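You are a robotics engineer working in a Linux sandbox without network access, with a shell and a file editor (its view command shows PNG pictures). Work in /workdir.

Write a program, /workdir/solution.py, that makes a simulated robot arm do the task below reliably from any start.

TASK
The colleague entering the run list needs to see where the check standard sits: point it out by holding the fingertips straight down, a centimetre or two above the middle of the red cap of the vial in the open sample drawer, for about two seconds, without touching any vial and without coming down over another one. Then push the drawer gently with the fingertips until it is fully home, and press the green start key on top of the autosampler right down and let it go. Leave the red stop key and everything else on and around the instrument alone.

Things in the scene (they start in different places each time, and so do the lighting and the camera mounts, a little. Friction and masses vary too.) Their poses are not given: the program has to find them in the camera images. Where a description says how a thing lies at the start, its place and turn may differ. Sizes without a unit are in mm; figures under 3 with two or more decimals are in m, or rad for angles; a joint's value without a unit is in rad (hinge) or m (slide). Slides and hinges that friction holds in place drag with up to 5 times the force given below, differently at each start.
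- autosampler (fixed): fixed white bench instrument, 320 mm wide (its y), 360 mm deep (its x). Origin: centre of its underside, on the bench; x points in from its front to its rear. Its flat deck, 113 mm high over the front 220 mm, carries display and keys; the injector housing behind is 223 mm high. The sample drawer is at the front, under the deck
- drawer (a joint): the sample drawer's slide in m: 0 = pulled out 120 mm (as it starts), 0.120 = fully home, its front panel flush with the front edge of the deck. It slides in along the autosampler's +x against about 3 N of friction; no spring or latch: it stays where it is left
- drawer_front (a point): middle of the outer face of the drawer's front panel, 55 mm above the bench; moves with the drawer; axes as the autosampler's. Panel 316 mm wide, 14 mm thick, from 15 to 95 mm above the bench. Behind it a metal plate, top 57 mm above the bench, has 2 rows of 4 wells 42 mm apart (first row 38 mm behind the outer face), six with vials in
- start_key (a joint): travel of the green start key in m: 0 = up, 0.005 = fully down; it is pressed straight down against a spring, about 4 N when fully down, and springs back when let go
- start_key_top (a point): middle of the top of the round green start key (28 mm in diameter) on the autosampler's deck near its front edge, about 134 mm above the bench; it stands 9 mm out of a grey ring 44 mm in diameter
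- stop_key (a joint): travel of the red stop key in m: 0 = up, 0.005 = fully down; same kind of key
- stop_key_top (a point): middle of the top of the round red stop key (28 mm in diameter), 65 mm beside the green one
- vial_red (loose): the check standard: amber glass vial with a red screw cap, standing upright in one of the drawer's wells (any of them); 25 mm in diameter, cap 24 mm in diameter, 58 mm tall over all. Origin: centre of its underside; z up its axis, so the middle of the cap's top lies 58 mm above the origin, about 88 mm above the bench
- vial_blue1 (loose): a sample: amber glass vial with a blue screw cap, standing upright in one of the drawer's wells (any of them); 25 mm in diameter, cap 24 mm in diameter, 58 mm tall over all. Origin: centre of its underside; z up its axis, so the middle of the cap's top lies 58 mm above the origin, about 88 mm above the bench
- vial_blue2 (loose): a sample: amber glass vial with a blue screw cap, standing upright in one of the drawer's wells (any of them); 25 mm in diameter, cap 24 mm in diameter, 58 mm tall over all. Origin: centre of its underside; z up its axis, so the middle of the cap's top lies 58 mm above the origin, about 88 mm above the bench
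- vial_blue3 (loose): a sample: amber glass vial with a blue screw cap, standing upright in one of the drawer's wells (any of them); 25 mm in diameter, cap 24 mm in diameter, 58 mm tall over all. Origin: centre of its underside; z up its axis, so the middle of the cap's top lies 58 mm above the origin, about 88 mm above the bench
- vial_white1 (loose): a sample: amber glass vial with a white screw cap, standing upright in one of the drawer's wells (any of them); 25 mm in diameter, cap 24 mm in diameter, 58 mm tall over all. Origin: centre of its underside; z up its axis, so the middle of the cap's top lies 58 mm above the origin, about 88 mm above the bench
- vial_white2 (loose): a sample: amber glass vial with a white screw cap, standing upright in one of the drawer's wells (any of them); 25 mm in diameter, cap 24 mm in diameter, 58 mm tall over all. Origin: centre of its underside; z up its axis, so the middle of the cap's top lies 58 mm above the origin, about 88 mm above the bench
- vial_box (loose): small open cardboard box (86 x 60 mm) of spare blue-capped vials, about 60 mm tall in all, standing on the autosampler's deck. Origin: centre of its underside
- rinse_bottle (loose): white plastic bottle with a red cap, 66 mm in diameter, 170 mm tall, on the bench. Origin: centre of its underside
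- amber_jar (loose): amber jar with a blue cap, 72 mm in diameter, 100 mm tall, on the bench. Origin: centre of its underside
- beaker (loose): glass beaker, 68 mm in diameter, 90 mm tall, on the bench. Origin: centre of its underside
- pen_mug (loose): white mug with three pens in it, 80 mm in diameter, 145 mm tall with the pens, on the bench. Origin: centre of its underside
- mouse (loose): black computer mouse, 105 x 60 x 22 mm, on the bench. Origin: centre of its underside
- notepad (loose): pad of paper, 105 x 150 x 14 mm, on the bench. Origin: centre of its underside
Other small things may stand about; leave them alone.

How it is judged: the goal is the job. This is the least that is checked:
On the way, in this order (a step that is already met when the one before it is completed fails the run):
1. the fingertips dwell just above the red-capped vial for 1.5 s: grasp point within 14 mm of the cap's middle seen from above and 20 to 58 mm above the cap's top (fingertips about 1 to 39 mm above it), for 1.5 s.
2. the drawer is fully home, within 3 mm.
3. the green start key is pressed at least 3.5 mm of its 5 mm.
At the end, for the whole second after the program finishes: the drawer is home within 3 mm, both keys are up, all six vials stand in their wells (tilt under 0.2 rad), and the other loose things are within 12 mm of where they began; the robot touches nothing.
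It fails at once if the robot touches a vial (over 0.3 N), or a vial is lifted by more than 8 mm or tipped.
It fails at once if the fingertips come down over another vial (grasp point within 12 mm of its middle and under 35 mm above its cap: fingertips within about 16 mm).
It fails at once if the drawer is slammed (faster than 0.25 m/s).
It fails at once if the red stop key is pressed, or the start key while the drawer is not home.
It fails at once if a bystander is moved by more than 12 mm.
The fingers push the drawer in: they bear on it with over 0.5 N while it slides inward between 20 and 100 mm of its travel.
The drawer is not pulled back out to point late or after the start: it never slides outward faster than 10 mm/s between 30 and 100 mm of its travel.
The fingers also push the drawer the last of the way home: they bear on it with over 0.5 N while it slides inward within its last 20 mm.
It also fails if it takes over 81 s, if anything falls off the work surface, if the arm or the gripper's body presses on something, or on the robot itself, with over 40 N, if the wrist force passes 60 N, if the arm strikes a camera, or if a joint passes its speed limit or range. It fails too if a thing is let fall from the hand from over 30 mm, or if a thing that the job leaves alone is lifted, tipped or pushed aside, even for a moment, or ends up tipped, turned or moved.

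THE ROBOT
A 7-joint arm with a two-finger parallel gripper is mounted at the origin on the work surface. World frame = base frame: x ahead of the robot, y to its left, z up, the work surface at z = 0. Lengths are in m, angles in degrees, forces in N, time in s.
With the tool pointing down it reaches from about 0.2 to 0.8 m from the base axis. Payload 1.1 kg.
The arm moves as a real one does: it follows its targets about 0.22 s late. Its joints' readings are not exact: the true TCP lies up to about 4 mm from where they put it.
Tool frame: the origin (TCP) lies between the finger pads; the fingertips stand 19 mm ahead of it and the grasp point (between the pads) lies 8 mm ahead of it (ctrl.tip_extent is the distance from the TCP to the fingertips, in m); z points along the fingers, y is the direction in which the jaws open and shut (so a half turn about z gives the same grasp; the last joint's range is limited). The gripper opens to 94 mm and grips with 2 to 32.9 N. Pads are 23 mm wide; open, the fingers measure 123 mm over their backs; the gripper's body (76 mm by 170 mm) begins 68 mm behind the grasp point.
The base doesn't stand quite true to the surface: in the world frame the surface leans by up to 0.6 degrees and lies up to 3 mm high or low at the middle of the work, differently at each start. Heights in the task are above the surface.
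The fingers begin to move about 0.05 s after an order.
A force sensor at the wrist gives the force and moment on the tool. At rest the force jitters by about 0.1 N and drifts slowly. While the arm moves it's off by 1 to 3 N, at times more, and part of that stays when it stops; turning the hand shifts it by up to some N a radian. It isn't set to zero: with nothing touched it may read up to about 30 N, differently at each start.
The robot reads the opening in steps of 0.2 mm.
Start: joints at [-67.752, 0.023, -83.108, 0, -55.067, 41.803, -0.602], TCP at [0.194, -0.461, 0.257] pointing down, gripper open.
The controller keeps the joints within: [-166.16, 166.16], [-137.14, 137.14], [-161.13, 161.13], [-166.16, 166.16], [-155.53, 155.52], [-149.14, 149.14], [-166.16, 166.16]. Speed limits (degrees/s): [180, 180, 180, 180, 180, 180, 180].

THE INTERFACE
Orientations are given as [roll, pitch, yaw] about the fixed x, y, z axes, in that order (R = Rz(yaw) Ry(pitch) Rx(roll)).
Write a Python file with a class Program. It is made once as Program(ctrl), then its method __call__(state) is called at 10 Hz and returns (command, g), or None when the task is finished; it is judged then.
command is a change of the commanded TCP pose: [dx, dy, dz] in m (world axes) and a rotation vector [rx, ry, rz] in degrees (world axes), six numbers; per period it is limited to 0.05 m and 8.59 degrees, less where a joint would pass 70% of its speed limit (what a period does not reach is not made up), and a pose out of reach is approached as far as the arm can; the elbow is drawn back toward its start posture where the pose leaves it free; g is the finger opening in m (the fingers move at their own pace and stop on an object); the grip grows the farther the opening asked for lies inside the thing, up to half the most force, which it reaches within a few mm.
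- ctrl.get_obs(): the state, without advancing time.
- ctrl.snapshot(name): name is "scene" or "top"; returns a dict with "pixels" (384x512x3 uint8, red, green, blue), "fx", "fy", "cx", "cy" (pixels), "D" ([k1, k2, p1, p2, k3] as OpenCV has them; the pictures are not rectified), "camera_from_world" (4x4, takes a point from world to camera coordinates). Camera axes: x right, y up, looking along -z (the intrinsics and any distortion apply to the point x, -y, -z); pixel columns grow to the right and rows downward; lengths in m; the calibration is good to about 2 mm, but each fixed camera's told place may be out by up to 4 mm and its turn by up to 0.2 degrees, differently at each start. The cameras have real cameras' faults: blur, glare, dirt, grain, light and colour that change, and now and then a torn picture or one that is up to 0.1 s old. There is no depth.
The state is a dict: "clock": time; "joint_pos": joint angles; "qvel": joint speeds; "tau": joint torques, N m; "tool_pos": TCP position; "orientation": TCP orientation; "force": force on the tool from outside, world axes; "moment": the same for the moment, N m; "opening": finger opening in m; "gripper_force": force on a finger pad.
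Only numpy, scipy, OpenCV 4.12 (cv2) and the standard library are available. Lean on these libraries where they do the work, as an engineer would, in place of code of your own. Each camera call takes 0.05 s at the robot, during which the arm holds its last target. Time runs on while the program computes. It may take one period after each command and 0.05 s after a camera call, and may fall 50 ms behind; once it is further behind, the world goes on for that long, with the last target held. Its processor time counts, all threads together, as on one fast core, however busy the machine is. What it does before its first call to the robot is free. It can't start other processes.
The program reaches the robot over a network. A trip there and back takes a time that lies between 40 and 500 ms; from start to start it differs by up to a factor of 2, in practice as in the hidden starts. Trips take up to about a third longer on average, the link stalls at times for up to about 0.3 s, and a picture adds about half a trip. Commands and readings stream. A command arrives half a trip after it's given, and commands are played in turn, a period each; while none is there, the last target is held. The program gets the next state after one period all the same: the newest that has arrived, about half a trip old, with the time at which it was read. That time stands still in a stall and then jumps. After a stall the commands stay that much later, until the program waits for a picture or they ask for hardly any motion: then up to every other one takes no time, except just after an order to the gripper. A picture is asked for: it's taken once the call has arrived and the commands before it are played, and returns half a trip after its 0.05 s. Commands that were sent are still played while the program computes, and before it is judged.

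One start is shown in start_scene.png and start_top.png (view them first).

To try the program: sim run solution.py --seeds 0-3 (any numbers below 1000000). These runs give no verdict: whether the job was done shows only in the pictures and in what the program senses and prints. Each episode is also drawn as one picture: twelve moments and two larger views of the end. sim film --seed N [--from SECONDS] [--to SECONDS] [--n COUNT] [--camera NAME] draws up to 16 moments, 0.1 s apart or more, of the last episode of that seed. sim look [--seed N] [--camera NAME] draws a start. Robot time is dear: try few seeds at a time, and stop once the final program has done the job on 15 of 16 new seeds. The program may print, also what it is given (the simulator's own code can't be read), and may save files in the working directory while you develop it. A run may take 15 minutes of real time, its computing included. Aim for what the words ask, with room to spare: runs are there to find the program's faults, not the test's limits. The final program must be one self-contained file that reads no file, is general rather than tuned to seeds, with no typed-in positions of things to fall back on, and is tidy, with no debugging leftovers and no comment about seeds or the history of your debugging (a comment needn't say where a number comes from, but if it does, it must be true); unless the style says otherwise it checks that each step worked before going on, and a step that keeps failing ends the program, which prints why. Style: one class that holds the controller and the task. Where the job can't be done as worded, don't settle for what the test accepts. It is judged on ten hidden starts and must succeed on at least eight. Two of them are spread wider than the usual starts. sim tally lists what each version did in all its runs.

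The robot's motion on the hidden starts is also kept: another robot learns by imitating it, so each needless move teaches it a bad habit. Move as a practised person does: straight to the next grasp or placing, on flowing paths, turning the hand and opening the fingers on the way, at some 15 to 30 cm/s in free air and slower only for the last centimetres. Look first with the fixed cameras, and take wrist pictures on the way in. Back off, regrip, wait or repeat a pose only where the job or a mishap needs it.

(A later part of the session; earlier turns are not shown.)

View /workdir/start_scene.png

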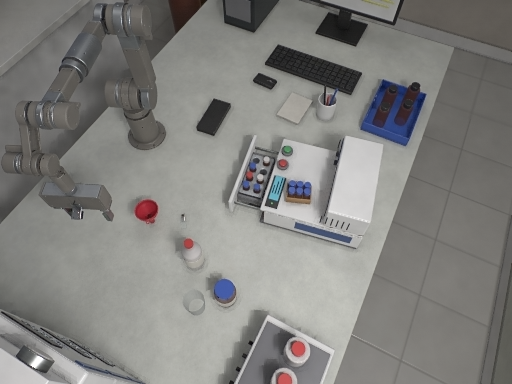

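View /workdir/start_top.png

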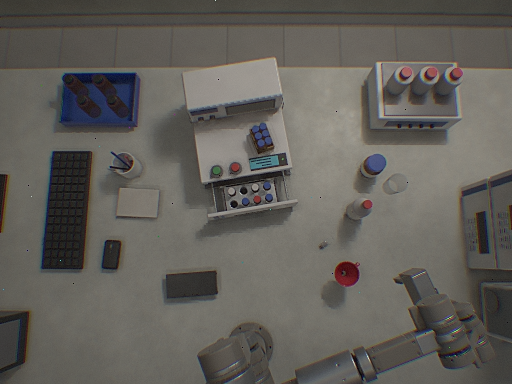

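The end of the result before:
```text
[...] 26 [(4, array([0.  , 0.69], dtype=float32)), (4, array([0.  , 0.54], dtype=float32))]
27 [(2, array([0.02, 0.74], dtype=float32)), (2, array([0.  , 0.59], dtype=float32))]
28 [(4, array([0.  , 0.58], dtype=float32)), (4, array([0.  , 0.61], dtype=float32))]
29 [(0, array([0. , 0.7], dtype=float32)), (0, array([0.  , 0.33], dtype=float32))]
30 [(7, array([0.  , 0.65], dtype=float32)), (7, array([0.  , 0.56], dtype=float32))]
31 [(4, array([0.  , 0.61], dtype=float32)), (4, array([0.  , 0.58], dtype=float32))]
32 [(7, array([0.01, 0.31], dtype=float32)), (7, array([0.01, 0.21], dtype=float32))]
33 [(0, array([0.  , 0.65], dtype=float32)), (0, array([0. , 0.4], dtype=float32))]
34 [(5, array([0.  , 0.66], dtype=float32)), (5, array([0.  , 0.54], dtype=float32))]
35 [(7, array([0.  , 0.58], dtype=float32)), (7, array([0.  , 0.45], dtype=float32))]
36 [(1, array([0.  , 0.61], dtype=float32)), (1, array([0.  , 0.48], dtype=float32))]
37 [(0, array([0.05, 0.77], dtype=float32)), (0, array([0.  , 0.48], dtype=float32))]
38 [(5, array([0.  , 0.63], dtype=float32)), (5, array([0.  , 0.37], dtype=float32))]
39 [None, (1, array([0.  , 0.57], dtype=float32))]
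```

```bash
cd /workdir; sim run dev.py --seeds 1
cat > pl.py <<'E'
import pickle,sys,glob,numpy as np
np.set_printoptions(precision=1,suppress=True,linewidth=200,floatmode='fixed')
f=sorted(glob.glob('logs/*.pkl'))[int(sys.argv[1])]
for i,(n,t,p,tip,F,st) in enumerate(pickle.load(open(f,'rb'))['log']):
    if len(sys.argv)<3 or n[:5] in sys.argv[2]: print(i,n[:5],'%.2f'%t,p[:3]*1e3,p[3:],tip*1e3,F,'%.1f'%(st['opening']*1e3))
E
python3 pl.py -1
```

```text
seed 1: ran (22.95 s)
  peaks (forces smoothed over 0.04 s; joint_speed as a share of its limit): {'wrist_N': 37.11, 'joint_speed': 0.23}
  printed:
    /workdir/logs/1799223468930774818.pkl origin [0.53627413 0.00844171 0.        ] yaw 28.582915781986962 vial [-0.04  -0.021] shots 2
seed 1 drawn, picture: /workdir/pics/film_9_1.png
1 run
0 point 0.00 [-522.0 -246.6  237.4] [  0.0 -95.1] [-524.8 -247.9  237.7] [-1.5 -4.2 -2.0] 94.1
1 point 0.59 [-513.6 -242.6  236.8] [  0.0 -93.1] [-524.8 -247.9  237.7] [-1.6 -4.2 -2.0] 94.1
2 point 0.69 [-496.7 -234.7  235.4] [  0.0 -89.1] [-524.8 -247.9  237.7] [-1.5 -4.2 -2.0] 94.1
3 point 0.79 [-474.2 -224.2  233.6] [  0.0 -83.7] [-524.8 -247.9  237.7] [-1.5 -4.1 -2.0] 81.4
4 point 0.89 [-448.9 -212.4  231.5] [  0.0 -77.7] [-524.2 -248.0  237.8] [-2.0 -4.5 -2.0] 61.9
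5 point 0.99 [-423.6 -200.5  229.5] [  0.0 -71.7] [-518.5 -245.9  237.5] [-2.0 -4.8 -1.8] 41.6
6 point 1.09 [-398.4 -188.7  227.4] [  0.0 -65.7] [-506.0 -239.8  236.6] [-2.4 -3.3 -1.9] 21.3
7 point 1.19 [-373.1 -176.9  225.4] [  0.0 -59.7] [-487.9 -231.6  235.5] [-1.7 -4.0 -2.7] 3.8
8 point 1.29 [-347.8 -165.0  223.3] [  0.0 -53.7] [-466.0 -221.8  234.0] [-1.1 -4.2 -0.7] 0.4
9 point 1.39 [-322.5 -153.2  221.3] [  0.0 -47.7] [-442.1 -210.9  232.3] [ 1.0 -3.7 -2.5] 0.4
10 point 1.49 [-297.2 -141.4  219.2] [  0.0 -41.7] [-417.4 -199.5  230.4] [ 0.1 -3.1 -1.7] 0.4
11 point 1.59 [-271.9 -129.5  217.2] [  0.0 -35.7] [-392.3 -187.9  228.4] [ 0.2 -1.2 -3.0] 0.4
12 point 1.69 [-246.6 -117.7  215.1] [  0.0 -29.7] [-367.2 -176.3  226.3] [-0.1 -3.2 -2.3] 0.4
13 point 1.79 [-221.3 -105.9  213.1] [  0.0 -23.7] [-342.0 -164.6  224.3] [ 0.2 -1.2 -1.3] 0.4
14 point 1.89 [-196.0  -94.0  211.0] [  0.0 -17.7] [-316.7 -152.9  222.2] [ 0.7 -2.2 -0.6] 0.4
15 point 1.99 [-170.8  -82.2  208.9] [  0.0 -11.7] [-291.6 -141.0  220.1] [ 1.2 -1.9 -2.3] 0.4
16 point 2.09 [-146.4  -70.8  205.8] [ 0.0 -6.5] [-266.8 -128.5  219.2] [ 2.3 -2.0 -2.5] 0.4
17 point 2.19 [-123.9  -60.3  200.7] [ 0.0 -2.6] [-242.7 -115.1  217.9] [ 3.7 -0.3 -2.5] 0.4
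18 point 2.29 [-104.0  -50.9  192.8] [ 0.0 -0.6] [-218.8 -101.8  213.4] [ 3.1 -1.1 -1.1] 0.4
19 point 2.39 [-85.7 -42.4 183.1] [0.0 0.0] [-194.1  -90.0  210.4] [ 2.5 -0.3 -0.9] 0.4
20 point 2.49 [-69.0 -34.6 172.4] [0.0 0.0] [-169.3  -79.1  207.8] [ 2.7  0.1 -1.9] 0.4
21 point 2.59 [-55.0 -28.0 161.8] [0.0 0.0] [-146.0  -68.3  203.8] [ 2.6  1.0 -1.7] 0.4
22 point 2.69 [-45.6 -23.6 151.5] [0.0 0.0] [-125.0  -57.8  197.7] [ 1.5 -0.2 -1.1] 0.4
23 point 2.79 [-41.2 -21.6 141.3] [0.0 0.0] [-105.5  -48.5  189.6] [ 1.5  0.5 -0.4] 0.4
24 point 2.89 [-40.0 -21.0 131.3] [0.0 0.0] [-87.7 -40.1 180.2] [ 1.8  1.2 -1.7] 0.4
25 point 2.99 [-40.0 -21.0 121.7] [0.0 0.0] [-72.1 -32.7 170.1] [ 0.9  1.0 -2.2] 0.4
26 point 3.09 [-40.0 -21.0 113.6] [0.0 0.0] [-58.5 -27.7 160.0] [ 1.8  0.8 -2.9] 0.4
27 point 3.19 [-40.0 -21.0 108.2] [0.0 0.0] [-48.9 -24.6 150.2] [ 2.2  0.4 -2.9] 0.4
28 point 3.29 [-40.0 -21.0 105.7] [0.0 0.0] [-41.6 -24.4 142.9] [ 2.7  0.9 -2.1] 0.4
29 point 3.39 [-40.0 -21.0 105.0] [0.0 0.0] [-39.1 -23.8 133.5] [ 1.9  0.0 -1.9] 0.4
30 point 3.49 [-40.0 -21.0 105.0] [0.0 0.0] [-39.6 -22.7 123.2] [ 1.5  0.3 -2.6] 0.4
31 point 3.59 [-40.0 -21.0 105.0] [0.0 0.0] [-40.0 -22.1 115.3] [ 1.7  0.7 -2.9] 0.4
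32 point 3.69 [-40.0 -21.0 105.0] [0.0 0.0] [-40.2 -21.9 110.4] [ 1.4  0.6 -2.4] 0.4
33 point 3.79 [-40.0 -21.0 105.0] [0.0 0.0] [-40.2 -21.8 108.0] [ 2.1  0.6 -2.1] 0.4
34 point 3.89 [-40.0 -21.0 105.0] [0.0 0.0] [-40.1 -21.8 106.9] [ 1.7  0.6 -2.0] 0.4
35 point 3.99 [-40.0 -21.0 105.0] [0.0 0.0] [-40.1 -21.8 106.5] [ 1.6  0.7 -1.9] 0.4
36 point 4.09 [-40.0 -21.0 105.0] [0.0 0.0] [-40.1 -21.8 106.2] [ 1.8  0.7 -2.0] 0.4
37 point 4.19 [-40.0 -21.0 105.0] [0.0 0.0] [-40.1 -21.7 106.1] [ 1.6  0.6 -1.9] 0.4
38 point 4.29 [-40.0 -21.0 105.0] [0.0 0.0] [-39.9 -21.4 106.0] [ 1.9  0.7 -1.9] 0.4
39 point 4.39 [-40.0 -21.0 105.0] [0.0 0.0] [-39.9 -21.3 105.9] [ 1.7  0.7 -1.9] 0.4
40 point 4.49 [-40.0 -21.0 105.0] [0.0 0.0] [-39.9 -21.3 105.9] [ 1.7  0.7 -1.9] 0.4
41 point 4.59 [-40.0 -21.0 105.0] [0.0 0.0] [-39.9 -21.3 105.8] [ 1.7  0.7 -2.0] 0.4
42 point 4.69 [-40.0 -21.0 105.0] [0.0 0.0] [-39.9 -21.3 105.8] [ 1.6  0.6 -2.0] 0.4
43 point 4.79 [-40.0 -21.0 105.0] [0.0 0.0] [-39.9 -21.3 105.8] [ 1.7  0.7 -1.9] 0.4
44 point 4.89 [-40.0 -21.0 105.0] [0.0 0.0] [-39.9 -21.3 105.8] [ 1.8  0.8 -1.9] 0.4
45 point 4.99 [-40.0 -21.0 105.0] [0.0 0.0] [-39.9 -21.3 105.8] [ 1.6  0.6 -1.9] 0.4
46 point 5.09 [-40.0 -21.0 105.0] [0.0 0.0] [-39.9 -21.3 105.8] [ 1.6  0.7 -1.9] 0.4
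47 point 5.19 [-40.0 -21.0 105.0] [0.0 0.0] [-39.9 -21.3 105.8] [ 1.6  0.7 -1.8] 0.4
48 point 5.29 [-40.0 -21.0 105.0] [0.0 0.0] [-39.9 -21.3 105.8] [ 1.6  0.7 -1.9] 0.4
49 point 5.39 [-40.0 -21.0 105.0] [0.0 0.0] [-39.9 -21.3 105.8] [ 1.7  0.7 -2.0] 0.4
50 point 5.49 [-40.0 -21.0 105.0] [0.0 0.0] [-39.9 -21.3 105.8] [ 1.8  0.6 -2.0] 0.4
51 point 5.59 [-40.0 -21.0 105.0] [0.0 0.0] [-39.9 -21.3 105.8] [ 1.7  0.7 -2.0] 0.4
52 point 5.69 [-40.0 -21.0 105.0] [0.0 0.0] [-39.9 -21.3 105.8] [ 1.6  0.6 -1.9] 0.4
53 point 5.79 [-40.0 -21.0 105.0] [0.0 0.0] [-39.9 -21.3 105.8] [ 1.6  0.6 -2.0] 0.4
54 point 5.89 [-40.0 -21.0 105.0] [0.0 0.0] [-39.9 -21.3 105.8] [ 1.6  0.7 -2.0] 0.4
55 close 5.99 [-40.0 -21.0 106.3] [0.0 0.0] [-39.9 -21.3 105.8] [ 1.5  0.7 -1.9] 0.4
56 close 6.09 [-40.0 -21.0 110.3] [0.0 0.0] [-39.9 -21.3 105.8] [ 1.7  0.7 -2.0] 0.4
57 close 6.19 [-41.0 -20.8 117.6] [0.1 0.0] [-39.9 -21.3 105.8] [ 1.7  0.6 -2.0] 0.4
58 close 6.29 [-44.9 -20.1 125.5] [0.6 0.0] [-39.9 -21.3 105.8] [ 1.7  0.7 -1.9] 0.4
59 close 6.39 [-53.8 -18.6 131.1] [1.6 0.0] [-39.9 -21.3 105.8] [ 1.6  0.6 -1.8] 0.4
60 close 6.49 [-67.6 -16.2 133.2] [3.2 0.0] [-40.7 -20.8 105.8] [ 1.6  0.4 -2.3] 0.4
61 close 6.59 [-84.3 -13.2 133.2] [5.2 0.0] [-42.9 -19.4 107.4] [ 1.6  0.6 -2.8] 0.4
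62 close 6.69 [-102.0  -10.1  132.4] [7.2 0.0] [-43.7 -17.7 116.0] [ 0.8  0.5 -1.8] 0.4
63 close 6.79 [-119.7   -7.0  131.7] [9.3 0.0] [-45.6 -17.7 128.4] [ 1.8  0.8 -2.2] 0.4
64 close 6.89 [-135.9   -4.2  129.7] [11.3  0.0] [-55.2 -16.5 134.1] [ 1.9 -0.2 -2.0] 0.4
65 close 6.99 [-148.5   -1.9  124.8] [13.2  0.0] [-69.4 -14.1 136.1] [ 1.6  0.5 -1.9] 0.4
66 close 7.09 [-155.3   -0.6  115.3] [14.9  0.0] [-85.8 -11.4 136.9] [ 1.6  1.0 -1.6] 0.4
67 close 7.19 [-157.4   -0.1  102.0] [16.4  0.0] [-103.0   -8.6  136.8] [ 1.2  1.4 -1.9] 0.4
68 close 7.29 [-156.6    0.0   87.3] [17.8  0.0] [-119.5   -5.9  135.6] [ 0.5 -0.6 -1.6] 0.4
69 close 7.39 [-154.6    0.0   74.8] [18.9  0.0] [-133.5   -3.7  132.1] [-0.0  0.1 -1.2] 0.4
70 close 7.49 [-151.6    0.0   66.6] [19.6  0.0] [-143.3   -2.1  125.3] [ 0.6  0.1 -0.1] 0.4
71 close 7.59 [-147.4    0.0   62.9] [19.9  0.0] [-149.6   -0.0  114.4] [ 0.1  0.6 -1.1] 0.4
72 close 7.69 [-142.7    0.0   62.0] [20.0  0.0] [-152.4    1.7  101.2] [-0.2 -0.1 -0.8] 0.4
73 close 7.79 [-137.7    0.0   62.0] [20.0  0.0] [-152.2    2.0   88.7] [-0.6  0.4 -0.2] 0.4
74 close 7.89 [-132.7    0.0   62.0] [20.0  0.0] [-150.1    0.9   80.0] [ 0.5  0.8 -1.1] 0.4
75 close 7.99 [-127.5    0.0   62.0] [20.0  0.0] [-147.6   -0.2   73.2] [ 0.2  1.0 -0.1] 0.4
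76 close 8.09 [-121.9    0.0   62.0] [20.0  0.0] [-145.2   -1.3   68.2] [ 0.4  1.0 -1.0] 0.4
77 close 8.19 [-115.4    0.0   62.0] [20.0  0.0] [-143.1   -2.4   64.2] [ 0.5  0.9 -1.2] 0.4
78 close 8.29 [-108.1    0.0   62.0] [20.0  0.0] [-140.0    0.1   60.1] [-0.2  1.2 -0.7] 0.4
79 close 8.39 [-100.3    0.0   62.0] [20.0  0.0] [-133.9    0.9   59.9] [ 0.3  0.4 -0.7] 0.4
80 close 8.49 [-92.3   0.0  62.0] [20.0  0.0] [-128.2    0.7   60.8] [-8.4 -1.1  2.3] 0.4
81 close 8.59 [-84.3   0.0  62.0] [20.0  0.0] [-123.1    0.7   60.8] [-12.4  -0.9   3.4] 0.4
82 close 8.69 [-76.3   0.0  62.0] [20.0  0.0] [-116.5    0.7   60.8] [-12.1  -1.5   3.1] 0.4
83 close 8.79 [-68.3   0.0  62.0] [20.0  0.0] [-109.3    0.7   60.7] [-11.7  -1.8   3.5] 0.4
84 close 8.89 [-60.3   0.0  62.0] [20.0  0.0] [-101.7    0.7   60.7] [-12.6  -1.8   3.3] 0.4
85 close 8.99 [-52.3   0.0  62.0] [20.0  0.0] [-93.9   0.7  60.6] [-12.2  -1.6   3.8] 0.4
86 close 9.09 [-44.3   0.0  62.0] [20.0  0.0] [-85.9   0.7  60.6] [-12.3  -1.2   3.7] 0.4
87 close 9.19 [-36.8   0.0  62.0] [20.0  0.0] [-77.8   0.7  60.6] [-11.8  -1.1   4.6] 0.4
88 close 9.29 [-30.7   0.0  62.0] [20.0  0.0] [-69.9   0.7  60.5] [-11.4  -0.7   4.1] 0.4
89 close 9.39 [-27.0   0.0  62.0] [20.0  0.0] [-61.9   0.7  60.5] [-12.3  -1.0   3.7] 0.4
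90 close 9.49 [-25.4   0.0  62.0] [20.0  0.0] [-54.1   0.7  60.4] [-12.0  -0.8   3.6] 0.4
91 close 9.59 [-25.0   0.0  62.0] [20.0  0.0] [-46.5   0.7  60.4] [-11.8  -0.9   4.6] 0.4
92 close 9.69 [-24.4   0.0  62.0] [20.0  0.0] [-39.8   0.7  60.4] [-11.0  -1.6   4.4] 0.4
93 close 9.79 [-23.8   0.0  62.0] [20.0  0.0] [-34.6   0.7  60.4] [-11.6  -2.0   4.6] 0.4
94 close 9.89 [-23.2   0.0  62.0] [20.0  0.0] [-31.4   0.7  60.3] [-11.2  -2.0   3.8] 0.4
95 close 9.99 [-22.6   0.0  62.0] [20.0  0.0] [-29.6   0.7  60.3] [-11.4  -1.8   3.4] 0.4
96 close 10.09 [-22.0   0.0  62.0] [20.0  0.0] [-28.6   0.7  60.3] [-11.1  -2.0   3.6] 0.4
97 close 10.19 [-21.4   0.0  62.0] [20.0  0.0] [-27.8   0.7  60.3] [-11.2  -1.8   3.8] 0.4
98 close 10.29 [-20.8   0.0  62.0] [20.0  0.0] [-27.2   0.7  60.3] [-11.1  -2.3   3.6] 0.4
99 close 10.39 [-20.2   0.0  62.0] [20.0  0.0] [-26.6   0.7  60.3] [-11.4  -2.0   3.5] 0.4
100 close 10.49 [-19.6   0.0  62.0] [20.0  0.0] [-26.0   0.7  60.3] [-11.3  -2.1   3.5] 0.4
101 close 10.59 [-19.0   0.0  62.0] [20.0  0.0] [-25.4   0.7  60.3] [-11.2  -2.0   3.5] 0.4
102 close 10.69 [-18.4   0.0  62.0] [20.0  0.0] [-24.8   0.7  60.3] [-11.4  -2.1   3.5] 0.4
103 close 10.79 [-17.8   0.0  62.0] [20.0  0.0] [-24.2   0.7  60.3] [-11.3  -1.8   3.7] 0.4
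104 close 10.89 [-17.2   0.0  62.0] [20.0  0.0] [-23.6   0.7  60.3] [-11.3  -1.9   3.5] 0.4
105 close 10.99 [-16.6   0.0  62.0] [20.0  0.0] [-23.0   0.7  60.3] [-11.2  -2.2   3.6] 0.4
106 close 11.09 [-16.0   0.0  62.0] [20.0  0.0] [-22.4   0.7  60.3] [-11.5  -2.1   3.6] 0.4
107 close 11.19 [-15.4   0.0  62.0] [20.0  0.0] [-21.8   0.7  60.3] [-11.3  -1.8   3.7] 0.4
108 close 11.29 [-14.8   0.0  62.0] [20.0  0.0] [-21.2   0.7  60.3] [-11.3  -2.0   3.6] 0.4
109 close 11.39 [-14.2   0.0  62.0] [20.0  0.0] [-20.6   0.7  60.3] [-11.2  -2.1   3.4] 0.4
110 close 11.49 [-13.6   0.0  62.0] [20.0  0.0] [-20.0   0.7  60.3] [-11.4  -2.1   3.4] 0.4
111 close 11.59 [-13.0   0.0  62.0] [20.0  0.0] [-19.4   0.7  60.3] [-11.6  -1.9   3.6] 0.4
112 close 11.69 [-12.4   0.0  62.0] [20.0  0.0] [-18.8   0.7  60.3] [-11.5  -2.0   3.4] 0.4
113 close 11.79 [-11.8   0.0  62.0] [20.0  0.0] [-18.2   0.7  60.3] [-11.3  -2.0   3.5] 0.4
114 close 11.89 [-11.2   0.0  62.0] [20.0  0.0] [-17.6   0.7  60.3] [-11.3  -1.9   3.7] 0.4
115 close 11.99 [-10.6   0.0  62.0] [20.0  0.0] [-17.0   0.7  60.3] [-11.3  -2.4   3.6] 0.4
116 close 12.09 [-10.0   0.0  62.0] [20.0  0.0] [-16.4   0.7  60.3] [-11.2  -2.2   3.4] 0.4
117 close 12.19 [-9.4  0.0 62.0] [20.0  0.0] [-15.8   0.7  60.3] [-11.4  -1.9   3.8] 0.4
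118 close 12.29 [-8.8  0.0 62.0] [20.0  0.0] [-15.2   0.7  60.3] [-11.3  -2.0   3.7] 0.4
119 close 12.39 [-8.2  0.0 62.0] [20.0  0.0] [-14.6   0.7  60.3] [-11.3  -2.2   3.6] 0.4
120 close 12.49 [-7.6  0.0 62.0] [20.0  0.0] [-14.0   0.7  60.3] [-11.5  -1.9   3.9] 0.4
121 close 12.59 [-7.0  0.0 62.0] [20.0  0.0] [-13.5   0.7  60.3] [-11.1  -1.7   3.8] 0.4
122 close 12.69 [-6.4  0.0 62.0] [20.0  0.0] [-12.9   0.7  60.3] [-11.5  -1.8   4.0] 0.4
123 close 12.79 [-5.8  0.0 62.0] [20.0  0.0] [-12.3   0.7  60.3] [-11.5  -1.9   3.8] 0.4
124 close 12.89 [-5.2  0.0 62.0] [20.0  0.0] [-11.7   0.7  60.3] [-11.3  -2.1   3.6] 0.4
125 close 12.99 [-4.6  0.0 62.0] [20.0  0.0] [-11.1   0.7  60.3] [-11.2  -2.2   3.8] 0.4
126 close 13.09 [-4.0  0.0 62.0] [20.0  0.0] [-10.5   0.7  60.2] [-11.1  -1.7   3.6] 0.4
127 close 13.19 [-3.4  0.0 62.0] [20.0  0.0] [-9.9  0.7 60.2] [-11.4  -1.9   3.6] 0.4
128 close 13.29 [-2.8  0.0 62.0] [20.0  0.0] [-9.4  0.7 60.2] [-13.0  -2.1   5.2] 0.4
129 close 13.39 [-2.2  0.0 62.0] [20.0  0.0] [-9.4  0.7 60.2] [-15.1  -1.8   6.9] 0.4
130 close 13.49 [-1.6  0.0 62.0] [20.0  0.0] [-9.4  0.7 60.2] [-17.5  -1.7   8.9] 0.4
131 close 13.59 [-1.0  0.0 62.0] [20.0  0.0] [-9.3  0.7 60.2] [-19.9  -1.6  11.0] 0.4
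132 close 13.69 [-1.0  0.0 62.0] [20.0  0.0] [-9.3  0.7 60.2] [-22.2  -1.3  12.9] 0.4
133 close 13.79 [-1.0  0.0 62.0] [20.0  0.0] [-9.3  0.7 60.2] [-24.5  -1.0  14.8] 0.4
134 close 13.89 [-1.0  0.0 62.0] [20.0  0.0] [-9.2  0.7 60.2] [-27.0  -0.9  16.8] 0.4
135 close 13.99 [-1.0  0.0 62.0] [20.0  0.0] [-9.2  0.7 60.2] [-28.8  -0.5  18.6] 0.4
136 close 14.09 [-1.0  0.0 62.0] [20.0  0.0] [-9.2  0.7 60.2] [-29.9  -0.3  19.4] 0.4
137 close 14.19 [-1.0  0.0 62.0] [20.0  0.0] [-9.2  0.7 60.2] [-30.2  -0.2  19.7] 0.4
138 close 14.29 [-1.0  0.0 62.0] [20.0  0.0] [-9.2  0.7 60.2] [-30.1  -0.1  19.7] 0.4
139 close 14.39 [-1.0  0.0 62.0] [20.0  0.0] [-9.2  0.7 60.2] [-30.3  -0.2  19.6] 0.4
140 press 14.49 [-2.1  0.0 62.2] [20.0  0.0] [-9.2  0.7 60.2] [-30.3  -0.3  19.8] 0.4
141 press 14.59 [-5.4  0.0 62.9] [20.0  0.0] [-9.2  0.7 60.2] [-30.3  -0.2  19.7] 0.4
142 press 14.69 [-11.4   0.4  65.0] [19.9  0.0] [-9.2  0.7 60.2] [-30.4  -0.3  19.6] 0.4
143 press 14.79 [-18.0   2.3  70.1] [19.3  0.0] [-9.2  0.7 60.2] [-30.3  -0.3  19.7] 0.4
144 press 14.89 [-23.1   6.5  79.8] [18.0  0.0] [-9.2  0.7 60.2] [-30.3  -0.3  19.5] 0.4
145 press 14.99 [-25.4  13.2  94.1] [15.9  0.0] [-9.3  0.7 60.3] [-25.0  -2.7   8.2] 0.4
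146 press 15.09 [-26.0  21.3 111.1] [13.4  0.0] [-9.6  1.1 61.0] [-6.6 -4.3 -6.7] 0.4
147 press 15.19 [-25.6  30.2 128.6] [10.7  0.0] [-9.9  2.1 66.6] [ 0.1  0.1 -2.2] 0.4
148 press 15.29 [-23.4  39.6 143.6] [8.2 0.0] [-17.3   5.5  72.8] [-0.1  1.0 -2.1] 0.4
149 press 15.39 [-17.9  49.9 154.4] [6.1 0.0] [-23.5  10.6  82.5] [ 0.8 -0.3 -0.8] 0.4
150 press 15.49 [ -8.5  61.5 160.1] [4.3 0.0] [-24.9  16.8  97.2] [ 0.5  0.1 -1.1] 0.4
151 press 15.59 [  3.3  73.8 162.6] [2.9 0.0] [-24.7  24.3 114.6] [ 0.3  0.9 -1.9] 0.4
152 press 15.69 [ 14.8  85.1 162.9] [1.6 0.0] [-22.3  32.3 133.0] [ 0.9  0.8 -2.2] 0.4
153 press 15.79 [ 23.6  93.7 161.5] [0.7 0.0] [-18.3  41.7 146.6] [ 1.4  0.8 -1.9] 0.4
154 press 15.89 [ 28.2  98.2 157.5] [0.2 0.0] [-11.7  52.2 155.7] [ 1.2  0.2 -1.8] 0.4
155 press 15.99 [ 29.9  99.9 152.0] [0.0 0.0] [ -2.5  63.6 161.1] [ 1.1  0.0 -1.5] 0.4
156 press 16.09 [ 30.0 100.0 146.8] [0.0 0.0] [  7.6  75.0 163.5] [ 0.4  0.3 -2.2] 0.4
157 press 16.19 [ 30.0 100.0 143.6] [0.0 0.0] [ 16.1  85.2 163.3] [ 1.5  0.7 -2.1] 0.4
158 press 16.29 [ 30.0 100.0 142.3] [0.0 0.0] [ 21.7  92.6 160.5] [ 2.1  0.9 -1.5] 0.4
159 press 16.39 [ 30.0 100.0 142.0] [0.0 0.0] [ 26.1  96.7 156.1] [ 2.3  0.8 -1.8] 0.4
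160 press 16.49 [ 30.0 100.0 142.0] [0.0 0.0] [ 27.8  98.7 151.4] [ 1.4  0.7 -2.3] 0.4
161 press 16.59 [ 30.0 100.0 142.0] [0.0 0.0] [ 28.9  99.3 148.6] [ 1.6  0.8 -2.1] 0.4
162 press 16.69 [ 30.0 100.0 142.0] [0.0 0.0] [ 30.6  99.1 147.2] [ 1.8  0.3 -1.8] 0.4
163 press 16.79 [ 30.0 100.0 142.0] [0.0 0.0] [ 31.5  99.0 146.5] [ 1.6  0.6 -1.9] 0.4
164 press 16.89 [ 30.0 100.0 142.0] [0.0 0.0] [ 31.9  98.9 146.2] [ 1.8  0.5 -1.8] 0.4
165 press 16.99 [ 30.0 100.0 142.0] [0.0 0.0] [ 31.3  99.1 145.0] [ 1.4  0.6 -1.6] 0.4
166 press 17.09 [ 30.0 100.0 141.4] [0.0 0.0] [ 30.7  99.3 143.9] [ 1.7  0.5 -2.0] 0.4
167 press 17.19 [ 30.0 100.0 140.8] [0.0 0.0] [ 30.4  99.5 143.4] [ 1.8  0.8 -2.1] 0.4
168 press 17.29 [ 30.0 100.0 140.2] [0.0 0.0] [ 30.3  99.5 143.2] [ 1.8  0.5 -2.0] 0.4
169 press 17.39 [ 30.0 100.0 139.6] [0.0 0.0] [ 30.3  99.5 143.0] [ 1.7  0.4 -2.0] 0.4
170 press 17.49 [ 30.0 100.0 139.0] [0.0 0.0] [ 30.2  99.5 142.6] [ 1.9  0.4 -1.9] 0.4
171 press 17.59 [ 30.0 100.0 138.4] [0.0 0.0] [ 30.0  99.6 142.0] [ 1.8  0.7 -1.9] 0.4
172 press 17.69 [ 30.0 100.0 137.8] [0.0 0.0] [ 29.9  99.6 141.4] [ 2.0  0.7 -2.0] 0.4
173 press 17.79 [ 30.0 100.0 137.2] [0.0 0.0] [ 29.8  99.7 140.8] [ 1.9  0.6 -2.0] 0.4
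174 press 17.89 [ 30.0 100.0 136.6] [0.0 0.0] [ 29.7  99.7 140.2] [ 2.0  0.6 -1.7] 0.4
175 press 17.99 [ 30.0 100.0 136.0] [0.0 0.0] [ 29.9  99.6 139.6] [ 1.8  0.6 -1.9] 0.4
176 press 18.09 [ 30.0 100.0 135.4] [0.0 0.0] [ 30.0  99.6 139.1] [ 1.8  0.3 -1.8] 0.4
177 press 18.19 [ 30.0 100.0 134.8] [0.0 0.0] [ 30.0  99.6 138.4] [ 1.9  0.4 -1.7] 0.4
178 press 18.29 [ 30.0 100.0 134.2] [0.0 0.0] [ 30.0  99.6 137.8] [ 1.8  0.4 -1.9] 0.4
179 press 18.39 [ 30.0 100.0 133.6] [0.0 0.0] [ 30.0  99.6 137.2] [ 1.9  0.3 -2.0] 0.4
180 press 18.49 [ 30.0 100.0 133.0] [0.0 0.0] [ 30.0  99.6 136.7] [ 1.6  0.7 -1.7] 0.4
181 press 18.59 [ 30.0 100.0 132.4] [0.0 0.0] [ 30.0  99.6 136.0] [ 1.7  0.7 -2.0] 0.4
182 press 18.69 [ 30.0 100.0 131.8] [0.0 0.0] [ 30.0  99.6 135.6] [ 1.6  0.4 -0.7] 0.4
183 press 18.79 [ 30.0 100.0 131.2] [0.0 0.0] [ 30.0  99.6 135.1] [ 1.2  0.8 -0.4] 0.4
184 press 18.89 [ 30.0 100.0 130.6] [0.0 0.0] [ 30.0  99.6 134.5] [1.1 0.7 0.0] 0.4
185 press 18.99 [ 30.0 100.0 130.0] [0.0 0.0] [ 30.0  99.6 133.9] [1.2 0.8 0.1] 0.4
186 press 19.09 [ 30.0 100.0 129.4] [0.0 0.0] [ 30.0  99.6 133.3] [1.0 0.7 0.5] 0.4
187 press 19.19 [ 30.0 100.0 128.8] [0.0 0.0] [ 30.0  99.6 132.7] [0.8 0.8 0.9] 0.4
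188 press 19.29 [ 30.0 100.0 128.2] [0.0 0.0] [ 30.0  99.6 132.1] [1.0 0.8 1.0] 0.4
189 press 19.39 [ 30.0 100.0 127.6] [0.0 0.0] [ 30.0  99.6 131.5] [0.8 0.7 1.4] 0.4
190 press 19.49 [ 30.0 100.0 127.0] [0.0 0.0] [ 30.0  99.6 130.9] [0.7 0.9 1.9] 0.4
191 press 19.59 [ 30.0 100.0 126.4] [0.0 0.0] [ 30.0  99.6 130.7] [-0.1  1.1  4.7] 0.4
192 press 19.69 [ 30.0 100.0 125.8] [0.0 0.0] [ 30.0  99.6 130.7] [-0.9  1.4  5.5] 0.4
193 press 19.79 [ 30.0 100.0 125.8] [0.0 0.0] [ 30.0  99.6 130.6] [-1.5  1.6  9.3] 0.4
194 press 19.89 [ 30.0 100.0 125.8] [0.0 0.0] [ 30.0  99.6 130.6] [-2.0  1.9 11.5] 0.4
195 press 19.99 [ 30.0 100.0 125.8] [0.0 0.0] [ 30.0  99.6 130.5] [-2.7  2.0 13.8] 0.4
196 press 20.09 [ 30.0 100.0 125.8] [0.0 0.0] [ 30.0  99.6 130.5] [-3.1  2.2 15.3] 0.4
197 press 20.19 [ 30.0 100.0 125.8] [0.0 0.0] [ 30.0  99.6 130.5] [-3.6  2.3 16.1] 0.4
198 press 20.29 [ 30.0 100.0 125.8] [0.0 0.0] [ 30.0  99.6 130.5] [-3.7  2.4 16.4] 0.4
199 press 20.39 [ 30.0 100.0 125.8] [0.0 0.0] [ 30.0  99.6 130.5] [-3.7  2.3 16.8] 0.4
200 press 20.49 [ 30.0 100.0 125.8] [0.0 0.0] [ 30.0  99.6 130.5] [-3.8  2.4 16.7] 0.4
201 press 20.59 [ 30.0 100.0 127.1] [0.0 0.0] [ 30.0  99.6 130.5] [-3.9  2.3 16.8] 0.4
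202 press 20.69 [ 30.0 100.0 131.1] [0.0 0.0] [ 30.0  99.6 130.5] [-3.9  2.3 16.7] 0.4
203 press 20.79 [ 30.0 100.0 139.1] [0.0 0.0] [ 30.0  99.6 130.5] [-3.8  2.5 16.8] 0.4
204 press 20.89 [ 30.0 100.0 149.8] [0.0 0.0] [ 30.0  99.6 130.5] [-3.9  2.5 16.7] 0.4
205 press 20.99 [ 30.0 100.0 161.2] [0.0 0.0] [ 30.0  99.6 130.5] [-3.9  2.4 16.6] 0.4
206 press 21.09 [ 30.0 100.0 170.5] [0.0 0.0] [ 30.0  99.6 130.5] [-2.2  1.9 15.8] 0.4
207 press 21.19 [ 30.0 100.0 176.6] [0.0 0.0] [ 29.9  99.6 131.2] [2.6 0.5 0.9] 0.4
208 press 21.29 [ 30.0 100.0 179.3] [0.0 0.0] [ 29.4  99.8 136.0] [ 3.6  0.2 -2.2] 0.4
209 press 21.39 [ 30.0 100.0 180.0] [0.0 0.0] [ 27.6 100.3 146.4] [ 1.1  0.5 -2.4] 0.4
210 - 21.49 [ 30.0 100.0 180.0] [0.0 0.0] [ 29.3  99.8 159.4] [ 1.4  0.3 -2.6] 0.4
```

View /workdir/pics/film_9_1.png

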